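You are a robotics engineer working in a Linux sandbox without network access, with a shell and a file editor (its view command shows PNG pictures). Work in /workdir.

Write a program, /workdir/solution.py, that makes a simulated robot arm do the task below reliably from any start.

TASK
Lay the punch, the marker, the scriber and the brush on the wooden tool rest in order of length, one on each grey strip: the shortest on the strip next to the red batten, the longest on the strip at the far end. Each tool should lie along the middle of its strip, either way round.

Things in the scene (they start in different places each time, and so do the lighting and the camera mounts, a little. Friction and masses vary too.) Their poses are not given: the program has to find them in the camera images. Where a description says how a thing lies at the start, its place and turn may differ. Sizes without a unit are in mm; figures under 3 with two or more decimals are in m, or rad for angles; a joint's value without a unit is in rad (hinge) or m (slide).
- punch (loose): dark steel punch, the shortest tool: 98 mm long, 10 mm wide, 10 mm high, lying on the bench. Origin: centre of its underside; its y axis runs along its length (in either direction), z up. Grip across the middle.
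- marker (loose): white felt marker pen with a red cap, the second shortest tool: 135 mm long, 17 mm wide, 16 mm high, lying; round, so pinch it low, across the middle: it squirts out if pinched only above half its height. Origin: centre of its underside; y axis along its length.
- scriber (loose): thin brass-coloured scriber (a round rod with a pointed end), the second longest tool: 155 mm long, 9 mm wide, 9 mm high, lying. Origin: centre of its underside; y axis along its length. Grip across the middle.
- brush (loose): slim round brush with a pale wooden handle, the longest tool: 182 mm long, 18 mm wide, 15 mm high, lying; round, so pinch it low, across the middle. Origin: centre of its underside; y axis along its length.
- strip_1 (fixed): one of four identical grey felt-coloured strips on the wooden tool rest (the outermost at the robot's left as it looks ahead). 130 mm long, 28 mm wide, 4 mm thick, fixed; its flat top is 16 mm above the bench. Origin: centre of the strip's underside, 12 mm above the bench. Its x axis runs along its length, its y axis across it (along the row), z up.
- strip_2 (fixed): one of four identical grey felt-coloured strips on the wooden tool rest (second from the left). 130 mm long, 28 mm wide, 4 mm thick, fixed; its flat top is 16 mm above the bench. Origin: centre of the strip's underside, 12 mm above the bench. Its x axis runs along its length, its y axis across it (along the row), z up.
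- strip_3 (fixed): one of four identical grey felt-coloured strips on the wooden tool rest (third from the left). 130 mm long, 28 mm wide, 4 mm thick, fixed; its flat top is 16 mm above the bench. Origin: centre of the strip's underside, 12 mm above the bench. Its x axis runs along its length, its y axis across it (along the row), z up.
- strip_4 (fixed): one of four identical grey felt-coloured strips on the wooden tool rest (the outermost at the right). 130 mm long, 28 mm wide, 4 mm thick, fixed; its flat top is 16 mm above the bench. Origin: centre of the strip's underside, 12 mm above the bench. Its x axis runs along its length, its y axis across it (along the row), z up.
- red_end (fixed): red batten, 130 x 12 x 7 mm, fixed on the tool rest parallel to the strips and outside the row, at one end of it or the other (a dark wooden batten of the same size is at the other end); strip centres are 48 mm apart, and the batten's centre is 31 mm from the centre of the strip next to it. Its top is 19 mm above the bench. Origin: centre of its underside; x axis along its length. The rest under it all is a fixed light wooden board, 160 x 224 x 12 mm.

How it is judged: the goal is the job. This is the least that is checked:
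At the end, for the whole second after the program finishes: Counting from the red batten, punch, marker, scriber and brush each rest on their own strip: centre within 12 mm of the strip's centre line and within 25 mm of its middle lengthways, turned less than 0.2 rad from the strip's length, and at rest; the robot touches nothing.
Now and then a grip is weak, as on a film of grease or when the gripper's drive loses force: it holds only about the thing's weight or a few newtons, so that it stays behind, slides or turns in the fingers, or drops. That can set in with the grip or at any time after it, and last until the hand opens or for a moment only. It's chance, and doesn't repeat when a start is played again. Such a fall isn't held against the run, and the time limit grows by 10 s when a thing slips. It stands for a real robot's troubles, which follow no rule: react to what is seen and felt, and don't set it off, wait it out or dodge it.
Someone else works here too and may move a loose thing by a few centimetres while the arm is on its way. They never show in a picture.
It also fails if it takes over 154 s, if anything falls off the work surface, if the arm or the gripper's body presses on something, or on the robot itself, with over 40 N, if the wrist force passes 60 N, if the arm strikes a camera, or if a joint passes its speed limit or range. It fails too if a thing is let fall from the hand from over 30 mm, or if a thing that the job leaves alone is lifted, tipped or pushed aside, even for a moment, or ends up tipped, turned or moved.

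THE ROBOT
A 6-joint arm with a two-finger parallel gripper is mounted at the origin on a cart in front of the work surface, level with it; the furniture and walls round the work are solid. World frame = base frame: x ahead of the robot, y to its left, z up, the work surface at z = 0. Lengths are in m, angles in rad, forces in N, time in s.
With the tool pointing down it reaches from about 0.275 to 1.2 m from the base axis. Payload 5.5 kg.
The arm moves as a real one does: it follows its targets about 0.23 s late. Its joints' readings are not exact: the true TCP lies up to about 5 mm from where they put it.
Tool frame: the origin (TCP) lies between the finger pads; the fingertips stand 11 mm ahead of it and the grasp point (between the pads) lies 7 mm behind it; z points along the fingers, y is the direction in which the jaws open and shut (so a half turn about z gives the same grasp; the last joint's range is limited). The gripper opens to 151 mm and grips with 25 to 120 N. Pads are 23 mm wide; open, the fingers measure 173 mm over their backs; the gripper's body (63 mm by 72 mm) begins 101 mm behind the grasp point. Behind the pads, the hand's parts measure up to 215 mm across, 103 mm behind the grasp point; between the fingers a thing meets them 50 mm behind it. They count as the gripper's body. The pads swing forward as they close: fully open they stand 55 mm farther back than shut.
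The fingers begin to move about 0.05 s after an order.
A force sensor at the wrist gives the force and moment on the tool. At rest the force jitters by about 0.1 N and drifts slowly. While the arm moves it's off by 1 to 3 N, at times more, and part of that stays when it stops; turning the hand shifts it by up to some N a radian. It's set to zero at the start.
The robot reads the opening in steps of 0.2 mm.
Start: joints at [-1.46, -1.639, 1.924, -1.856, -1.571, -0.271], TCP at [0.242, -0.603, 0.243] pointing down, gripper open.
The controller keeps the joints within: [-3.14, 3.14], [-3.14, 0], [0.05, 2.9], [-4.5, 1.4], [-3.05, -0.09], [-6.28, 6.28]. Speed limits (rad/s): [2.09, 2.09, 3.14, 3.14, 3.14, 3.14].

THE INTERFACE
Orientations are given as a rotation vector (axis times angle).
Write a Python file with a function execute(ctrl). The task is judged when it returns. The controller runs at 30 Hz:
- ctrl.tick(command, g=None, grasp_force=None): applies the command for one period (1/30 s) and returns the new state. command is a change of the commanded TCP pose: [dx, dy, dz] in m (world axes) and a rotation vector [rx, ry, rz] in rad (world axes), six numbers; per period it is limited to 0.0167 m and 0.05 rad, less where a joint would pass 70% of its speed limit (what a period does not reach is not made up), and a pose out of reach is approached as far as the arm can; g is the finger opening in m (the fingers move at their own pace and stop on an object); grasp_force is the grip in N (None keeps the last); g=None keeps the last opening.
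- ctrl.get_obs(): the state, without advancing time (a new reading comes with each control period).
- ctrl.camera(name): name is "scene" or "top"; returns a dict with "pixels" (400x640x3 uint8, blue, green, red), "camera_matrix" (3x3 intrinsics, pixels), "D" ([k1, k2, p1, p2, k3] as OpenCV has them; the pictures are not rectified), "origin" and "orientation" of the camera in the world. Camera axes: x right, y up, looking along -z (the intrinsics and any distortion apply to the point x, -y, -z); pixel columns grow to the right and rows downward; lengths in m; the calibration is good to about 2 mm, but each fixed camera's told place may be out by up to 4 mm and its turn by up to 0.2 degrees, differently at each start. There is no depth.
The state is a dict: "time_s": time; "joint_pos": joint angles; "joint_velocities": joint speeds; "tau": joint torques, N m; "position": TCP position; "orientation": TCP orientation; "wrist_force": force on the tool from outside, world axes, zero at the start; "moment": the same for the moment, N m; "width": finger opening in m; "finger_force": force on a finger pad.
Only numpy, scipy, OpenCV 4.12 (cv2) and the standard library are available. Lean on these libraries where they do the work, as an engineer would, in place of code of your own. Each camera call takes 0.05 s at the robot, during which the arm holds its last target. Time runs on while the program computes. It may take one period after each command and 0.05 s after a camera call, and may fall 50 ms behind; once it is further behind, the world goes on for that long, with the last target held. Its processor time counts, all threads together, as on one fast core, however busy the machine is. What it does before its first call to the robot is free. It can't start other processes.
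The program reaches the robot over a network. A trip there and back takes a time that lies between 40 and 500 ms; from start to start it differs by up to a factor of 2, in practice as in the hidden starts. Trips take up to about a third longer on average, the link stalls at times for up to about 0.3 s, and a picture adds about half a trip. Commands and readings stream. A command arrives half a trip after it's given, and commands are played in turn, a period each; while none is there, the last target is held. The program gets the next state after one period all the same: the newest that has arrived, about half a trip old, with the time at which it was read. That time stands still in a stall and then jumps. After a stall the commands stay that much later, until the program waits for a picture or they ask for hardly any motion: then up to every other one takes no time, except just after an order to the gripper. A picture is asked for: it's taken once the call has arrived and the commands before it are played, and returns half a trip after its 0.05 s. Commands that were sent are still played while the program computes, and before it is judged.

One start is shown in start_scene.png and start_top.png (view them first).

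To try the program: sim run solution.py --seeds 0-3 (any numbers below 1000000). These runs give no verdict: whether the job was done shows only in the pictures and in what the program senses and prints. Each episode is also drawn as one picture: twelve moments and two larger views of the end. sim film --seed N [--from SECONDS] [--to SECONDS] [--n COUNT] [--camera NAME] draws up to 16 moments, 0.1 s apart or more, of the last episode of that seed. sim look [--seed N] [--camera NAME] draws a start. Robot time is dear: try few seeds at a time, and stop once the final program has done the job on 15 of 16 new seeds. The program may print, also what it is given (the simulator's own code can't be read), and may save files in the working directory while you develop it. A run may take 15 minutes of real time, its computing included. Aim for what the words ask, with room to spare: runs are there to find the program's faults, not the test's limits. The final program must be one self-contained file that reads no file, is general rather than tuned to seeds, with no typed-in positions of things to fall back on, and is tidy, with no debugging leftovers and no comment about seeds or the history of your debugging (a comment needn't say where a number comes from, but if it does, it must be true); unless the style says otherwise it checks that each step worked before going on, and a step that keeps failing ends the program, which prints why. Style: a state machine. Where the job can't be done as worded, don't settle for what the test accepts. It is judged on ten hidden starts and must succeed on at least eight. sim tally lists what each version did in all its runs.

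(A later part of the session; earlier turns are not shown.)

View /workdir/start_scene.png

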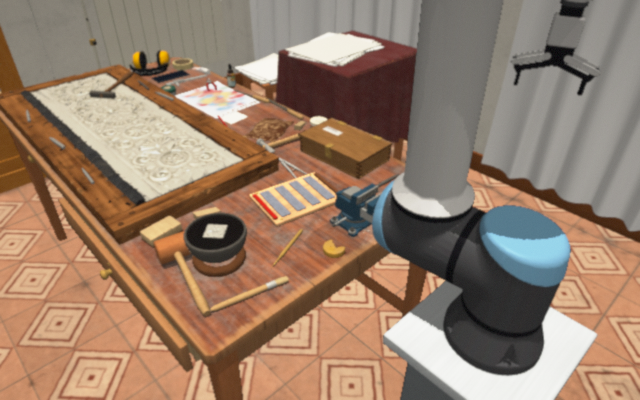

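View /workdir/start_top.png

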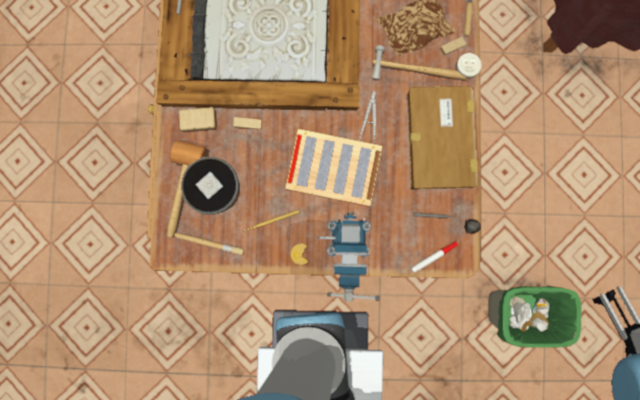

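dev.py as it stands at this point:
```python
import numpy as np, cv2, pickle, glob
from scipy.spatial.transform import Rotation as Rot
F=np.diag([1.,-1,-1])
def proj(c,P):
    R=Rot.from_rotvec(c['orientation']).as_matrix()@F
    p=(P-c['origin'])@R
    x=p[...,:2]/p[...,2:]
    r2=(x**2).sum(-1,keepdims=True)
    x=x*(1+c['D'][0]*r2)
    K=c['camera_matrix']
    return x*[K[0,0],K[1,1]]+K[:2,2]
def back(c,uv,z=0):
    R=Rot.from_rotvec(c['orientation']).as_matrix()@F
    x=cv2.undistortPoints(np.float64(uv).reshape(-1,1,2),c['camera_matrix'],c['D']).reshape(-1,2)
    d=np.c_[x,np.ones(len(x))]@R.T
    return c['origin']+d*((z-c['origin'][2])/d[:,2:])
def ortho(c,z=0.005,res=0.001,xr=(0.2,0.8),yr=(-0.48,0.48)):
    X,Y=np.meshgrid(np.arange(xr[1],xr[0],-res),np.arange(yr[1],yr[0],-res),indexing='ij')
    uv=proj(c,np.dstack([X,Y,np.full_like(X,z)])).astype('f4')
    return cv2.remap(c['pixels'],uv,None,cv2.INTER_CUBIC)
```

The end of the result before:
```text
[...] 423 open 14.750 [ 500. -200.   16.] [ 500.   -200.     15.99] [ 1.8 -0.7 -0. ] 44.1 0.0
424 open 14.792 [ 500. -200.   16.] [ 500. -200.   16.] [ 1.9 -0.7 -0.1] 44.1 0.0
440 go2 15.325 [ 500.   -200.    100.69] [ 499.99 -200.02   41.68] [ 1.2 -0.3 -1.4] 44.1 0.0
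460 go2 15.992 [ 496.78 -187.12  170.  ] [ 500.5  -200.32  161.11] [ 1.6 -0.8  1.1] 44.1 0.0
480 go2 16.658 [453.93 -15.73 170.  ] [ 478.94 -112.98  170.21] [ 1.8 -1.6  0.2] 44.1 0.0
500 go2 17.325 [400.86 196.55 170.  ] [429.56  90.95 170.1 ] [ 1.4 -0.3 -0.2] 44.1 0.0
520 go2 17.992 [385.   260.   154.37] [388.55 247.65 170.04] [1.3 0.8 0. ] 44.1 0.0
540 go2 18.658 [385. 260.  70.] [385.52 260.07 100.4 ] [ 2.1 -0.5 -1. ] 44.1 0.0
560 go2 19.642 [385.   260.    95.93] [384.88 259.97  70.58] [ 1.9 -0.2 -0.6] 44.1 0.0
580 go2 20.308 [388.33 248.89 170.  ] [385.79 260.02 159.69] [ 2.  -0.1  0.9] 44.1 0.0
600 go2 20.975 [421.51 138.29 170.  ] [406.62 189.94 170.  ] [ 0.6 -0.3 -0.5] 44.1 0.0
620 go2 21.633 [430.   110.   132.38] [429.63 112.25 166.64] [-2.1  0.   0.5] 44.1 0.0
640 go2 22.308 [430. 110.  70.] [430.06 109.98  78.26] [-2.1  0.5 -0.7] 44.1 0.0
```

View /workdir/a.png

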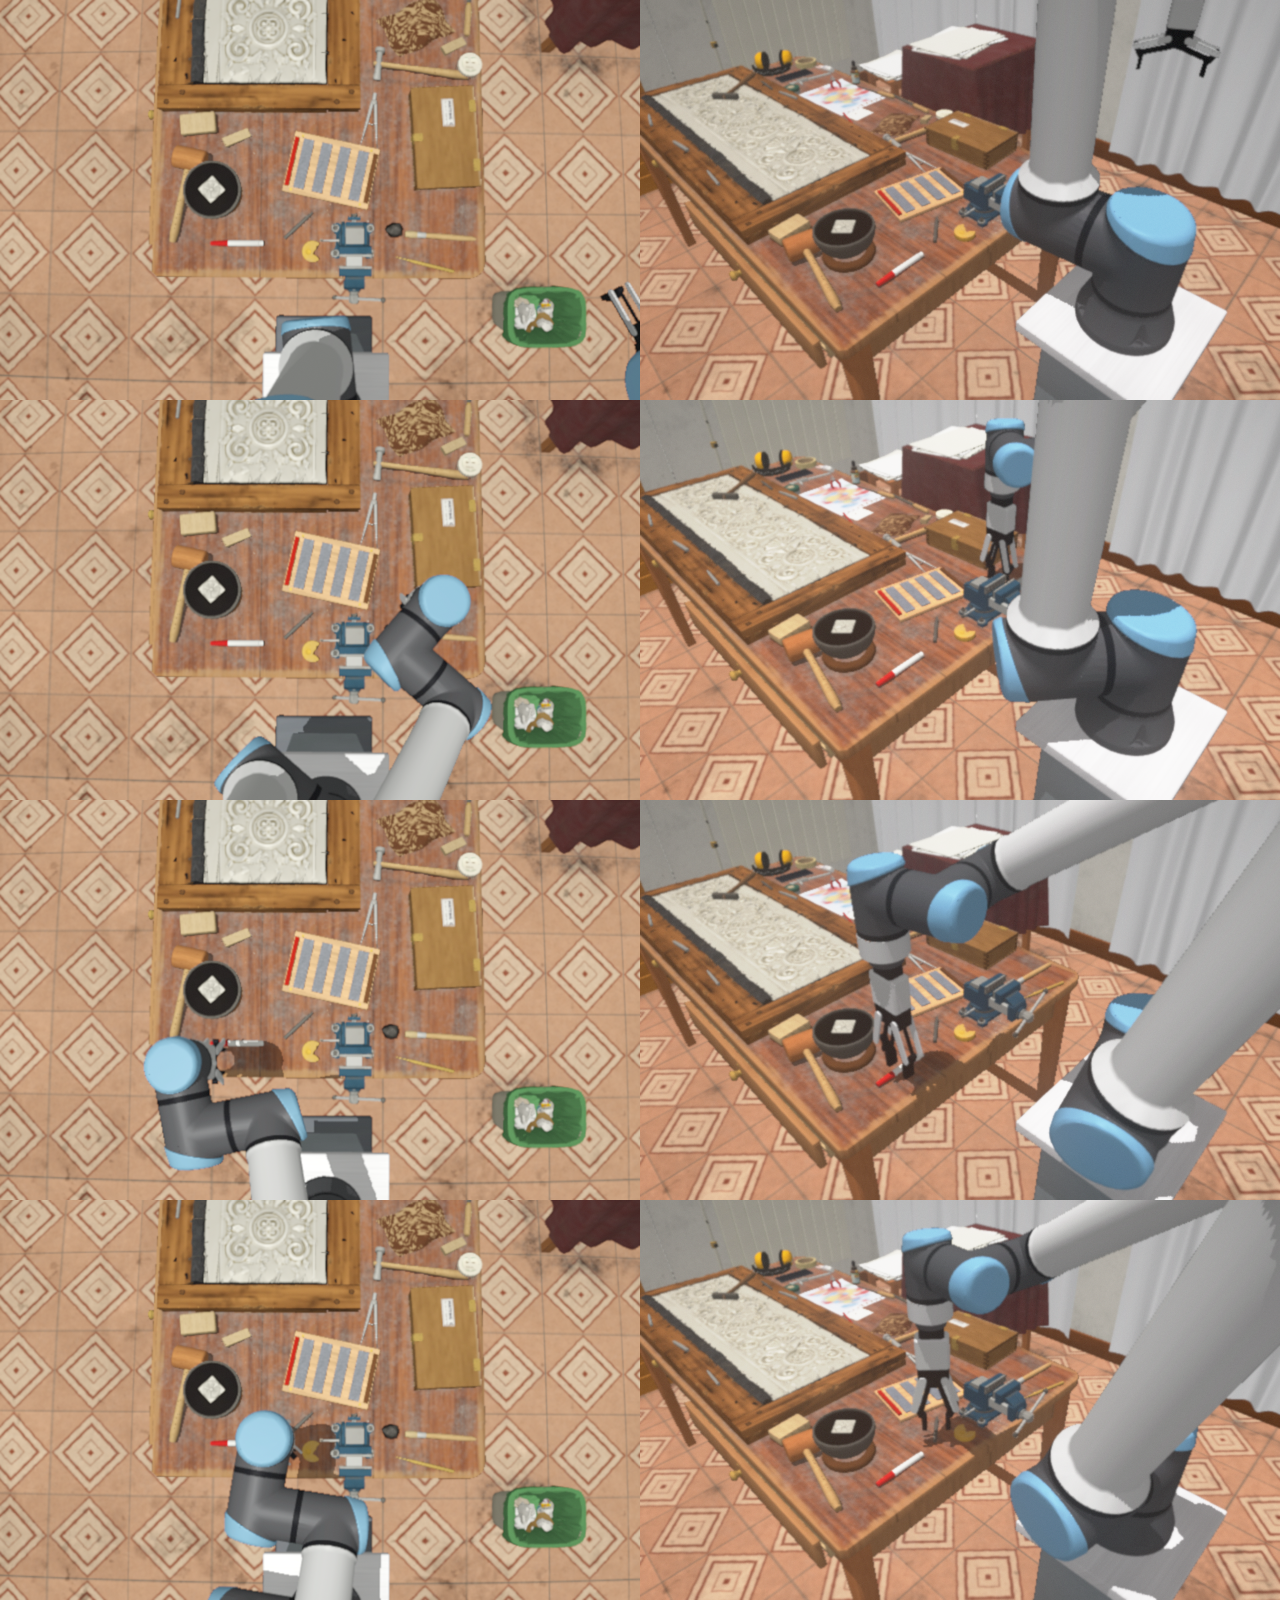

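```bash
cd /workdir; cat > calib.py <<'E'
from dev import *
ref=pickle.load(open(sorted(glob.glob('data/probe_*'))[1],'rb'))['top'][0]
sift=cv2.SIFT_create(contrastThreshold=0.015)
def feats(im):
    g=cv2.resize(cv2.cvtColor(im,cv2.COLOR_BGR2GRAY),None,fx=2,fy=2,interpolation=cv2.INTER_CUBIC)
    m=np.zeros_like(g); m[:580,280:1000]=255
    k,d=sift.detectAndCompute(g,m); return (np.array([p.pt for p in k])+.5)/2-.5,d
k0,d0=feats(ref['pixels']); out={}
for s in range(120):
    im=cv2.imread(f'data/look_top_{s}.png'); k,d=feats(im)
    m=[a for a,b in cv2.BFMatcher().knnMatch(d0,d,k=2) if a.distance<.75*b.distance]
    P=back(ref,k0[[a.queryIdx for a in m]],0.03); uv=k[[a.trainIdx for a in m]]
    R=(Rot.from_rotvec(ref['orientation']).as_matrix()@F).T
    ok,r,t,inl=cv2.solvePnPRansac(P,uv,ref['camera_matrix'],ref['D'],cv2.Rodrigues(R)[0],(-R@ref['origin']).reshape(3,1),True,500,1.0)
    R=cv2.Rodrigues(r)[0]
    out[s]=dict(pixels=im,camera_matrix=ref['camera_matrix'],D=ref['D'],origin=(-R.T@t).ravel(),orientation=Rot.from_matrix(R.T@F).as_rotvec())
    if s<8 or len(inl)<60: print(s,len(inl),out[s]['origin'].round(3))
pickle.dump(out,open('data/tops.pkl','wb'))
E
python3 calib.py
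python3 -c "
from dev import *
T=pickle.load(open('data/tops.pkl','rb'))
rows=[]
for s in [0,6,17,20,23,14]:
  o=ortho(T[s],res=.0016,xr=(.3,.76),yr=(-.46,.48)); l=np.log(o.astype('f4')+8)
  a=l[...,2]-l[...,1]; b=l[...,1]-l[...,0]
  g=lambda x:cv2.cvtColor(np.clip(x*300+40,0,255).astype('u1'),cv2.COLOR_GRAY2BGR)
  rows.append(np.hstack([o,g(a),g(b)]))
cv2.imwrite('a.png',np.vstack(rows))
"
```

View /workdir/a.png

```text
0 618 [0.41  0.018 1.352]
1 439 [ 0.427 -0.002  1.356]
2 387 [0.4   0.011 1.377]
3 407 [ 0.409 -0.003  1.368]
4 211 [ 0.433 -0.008  1.354]
5 230 [0.4   0.005 1.386]
6 283 [ 0.382 -0.015  1.364]
7 258 [0.429 0.018 1.352]
```

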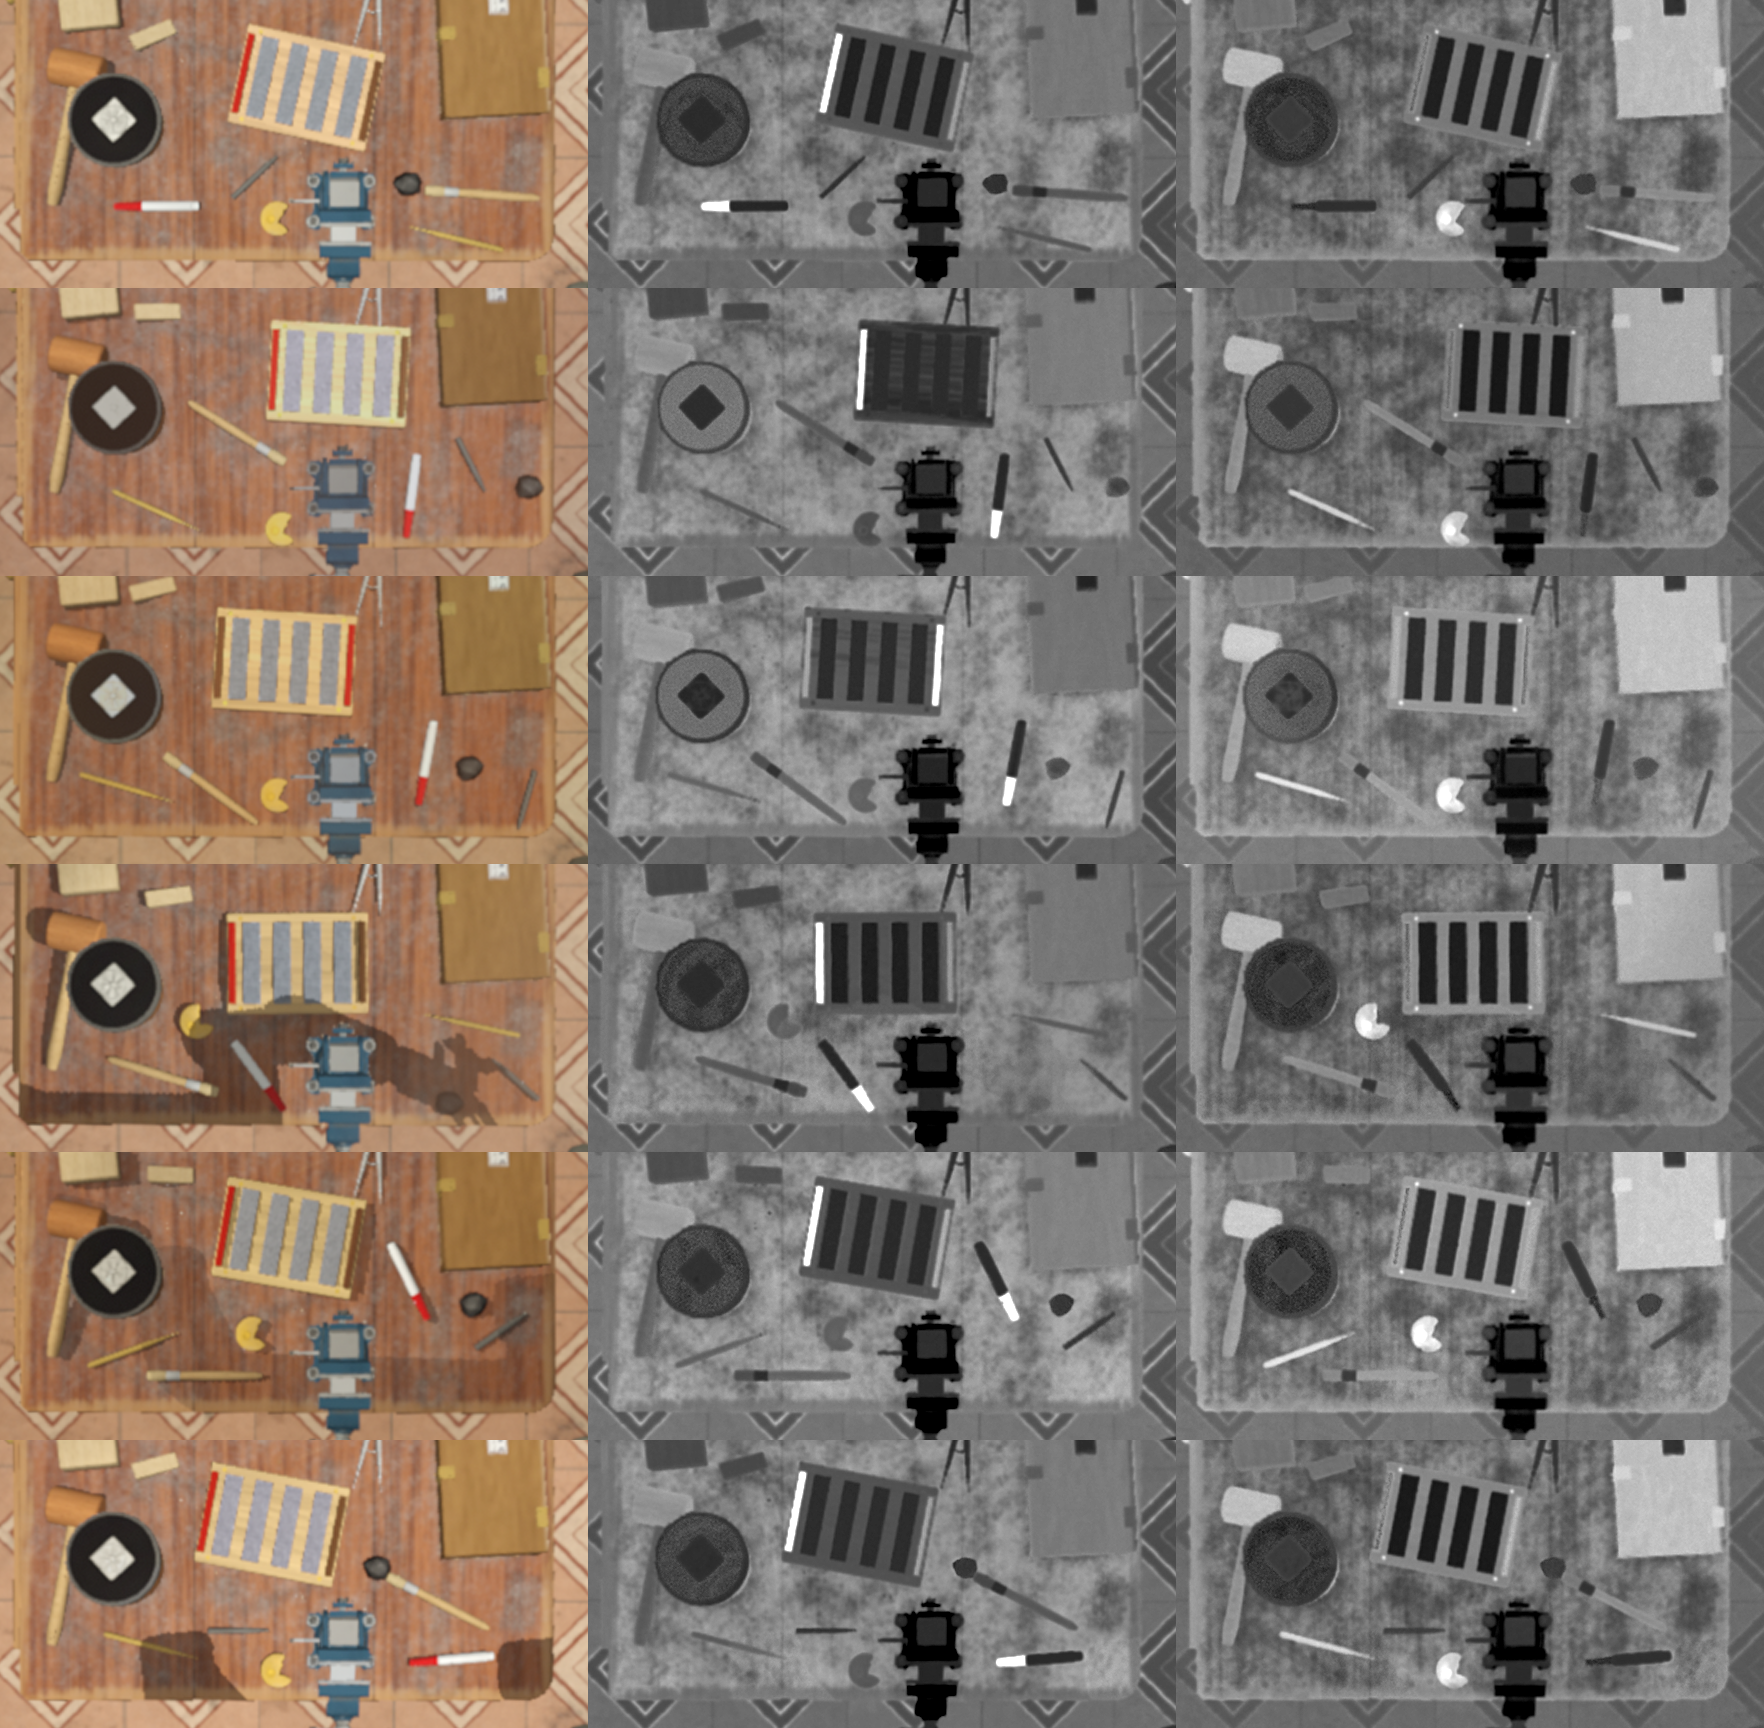

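```bash
cd /workdir; cat > crude.py <<'E'
from dev import *
T=pickle.load(open('data/tops.pkl','rb'))
res=.002; xr=(.3,.62); yr=(-.44,.46)
def feat(o):
    l=np.log(o.astype('f4')+8); return np.dstack([l[...,1],l[...,2]-l[...,1],l[...,1]-l[...,0]])
def kern(parts,th):
    y,x=np.mgrid[-55:56,-55:56]*2.; s=x*np.cos(th)+y*np.sin(th); t=-x*np.sin(th)+y*np.cos(th)
    k=np.zeros(s.shape,'f4')
    for s0,s1,w,g in parts:
        i=np.clip(w/2-abs(t)+1,0,2)/2*(s>s0)*(s<s1); o=(abs(t)>w/2+1)*(abs(t)<w/2+8)*(s>s0-4)*(s<s1+4)
        k+=g*(i/i.sum()-o/o.sum())
    return k
spec=dict(punch=[(1,[(-49,49,8,-1)]),(0,[(-49,49,8,-.4)])],marker=[(1,[(-67,22,15,-1),(26,67,12,.4)])],scriber=[(2,[(-77,60,8,1)]),(1,[(-77,60,8,-1)])],brush=[(1,[(-91,91,13,-1)]),(2,[(42,60,14,-.4),(-91,35,13,.5)]),(0,[(-91,91,13,.3)])])
out={}
for s in range(40):
    o=ortho(T[s],res=res,xr=xr,yr=yr); f=feat(o); used=np.zeros(o.shape[:2],'u1')
    used[(cv2.dilate((f[...,2]<-.02).astype('u1')&(f[...,1]<-.01),np.ones((21,21))))>0]=1
    used[cv2.erode((f[...,2]<9).astype('u1'),np.ones((3,3)))==0]=1
    used[:45]=1
    for n in ['marker','scriber','brush','punch']:
        best=(-9,)
        if n=='marker': u=np.zeros_like(used);u[:45]=1
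        else: u=used
        for th in np.radians(np.arange(0,360,3)):
            r=sum(cv2.filter2D(f[...,c],-1,kern(p,th)) for c,p in spec[n]); r[u>0]=-9
            _,v,_,p=cv2.minMaxLoc(r)
            if v>best[0]: best=(v,p,th)
        v,p,th=best; d=np.array([np.cos(th),np.sin(th)])
        cv2.line(used,tuple((p-d*45).astype(int)),tuple((p+d*45).astype(int)),1,12)
        M=np.array([[d[0]/2,-d[1]/2,0],[d[1]/2,d[0]/2,0]]);M[:,2]=p-M[:,:2]@[110,20]
        out[s,n]=cv2.warpAffine(o,M,(221,41),flags=cv2.INTER_CUBIC|cv2.WARP_INVERSE_MAP)
pickle.dump(out,open('data/crude.pkl','wb'))
cv2.imwrite('a.png',np.vstack([np.hstack([out[s+k,n] for k in(0,20) for n in spec]) for s in range(20)]))
E
time python3 crude.py
python3 -c "
from dev import *
log,pics=pickle.load(open('data/p2.pkl','rb'))
for c in ['top','scene']:
  a=pics['home'][c]['pixels'].astype(float)
  for k in ['low','marker','punch']: print(c,k,np.median((pics[k][c]['pixels']/(a+1e-3))[20:100,160:300].reshape(-1,3),0),(pics[k][c]['pixels']-a)[20:100,160:300].std(), pics[k][c]['origin'])
"
```

View /workdir/a.png

```text
top low [1.01561971 1.01492032 1.01428088] 0.8202393776123433 [0.4080465  0.01859608 1.35186874]
top marker [1.02777207 1.02631039 1.02515079] 1.0973614086476065 [0.4080465  0.01859608 1.35186874]
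top punch [1.02171692 1.02082802 1.02009538] 0.9663826035353783 [0.4080465  0.01859608 1.35186874]
scene low [1.07690651 1.07691555 1.0753351 ] 2.734289523283368 [-0.19541344  0.66037069  0.74584211]
scene marker [1.05262366 1.04894371 1.04134292] 41.42371636369758 [-0.19541344  0.66037069  0.74584211]
scene punch [1.06616863 1.06292963 1.0544146 ] 25.081786528780295 [-0.19541344  0.66037069  0.74584211]

real	15m23.190s
user	15m19.462s
sys	0m0.728s
```

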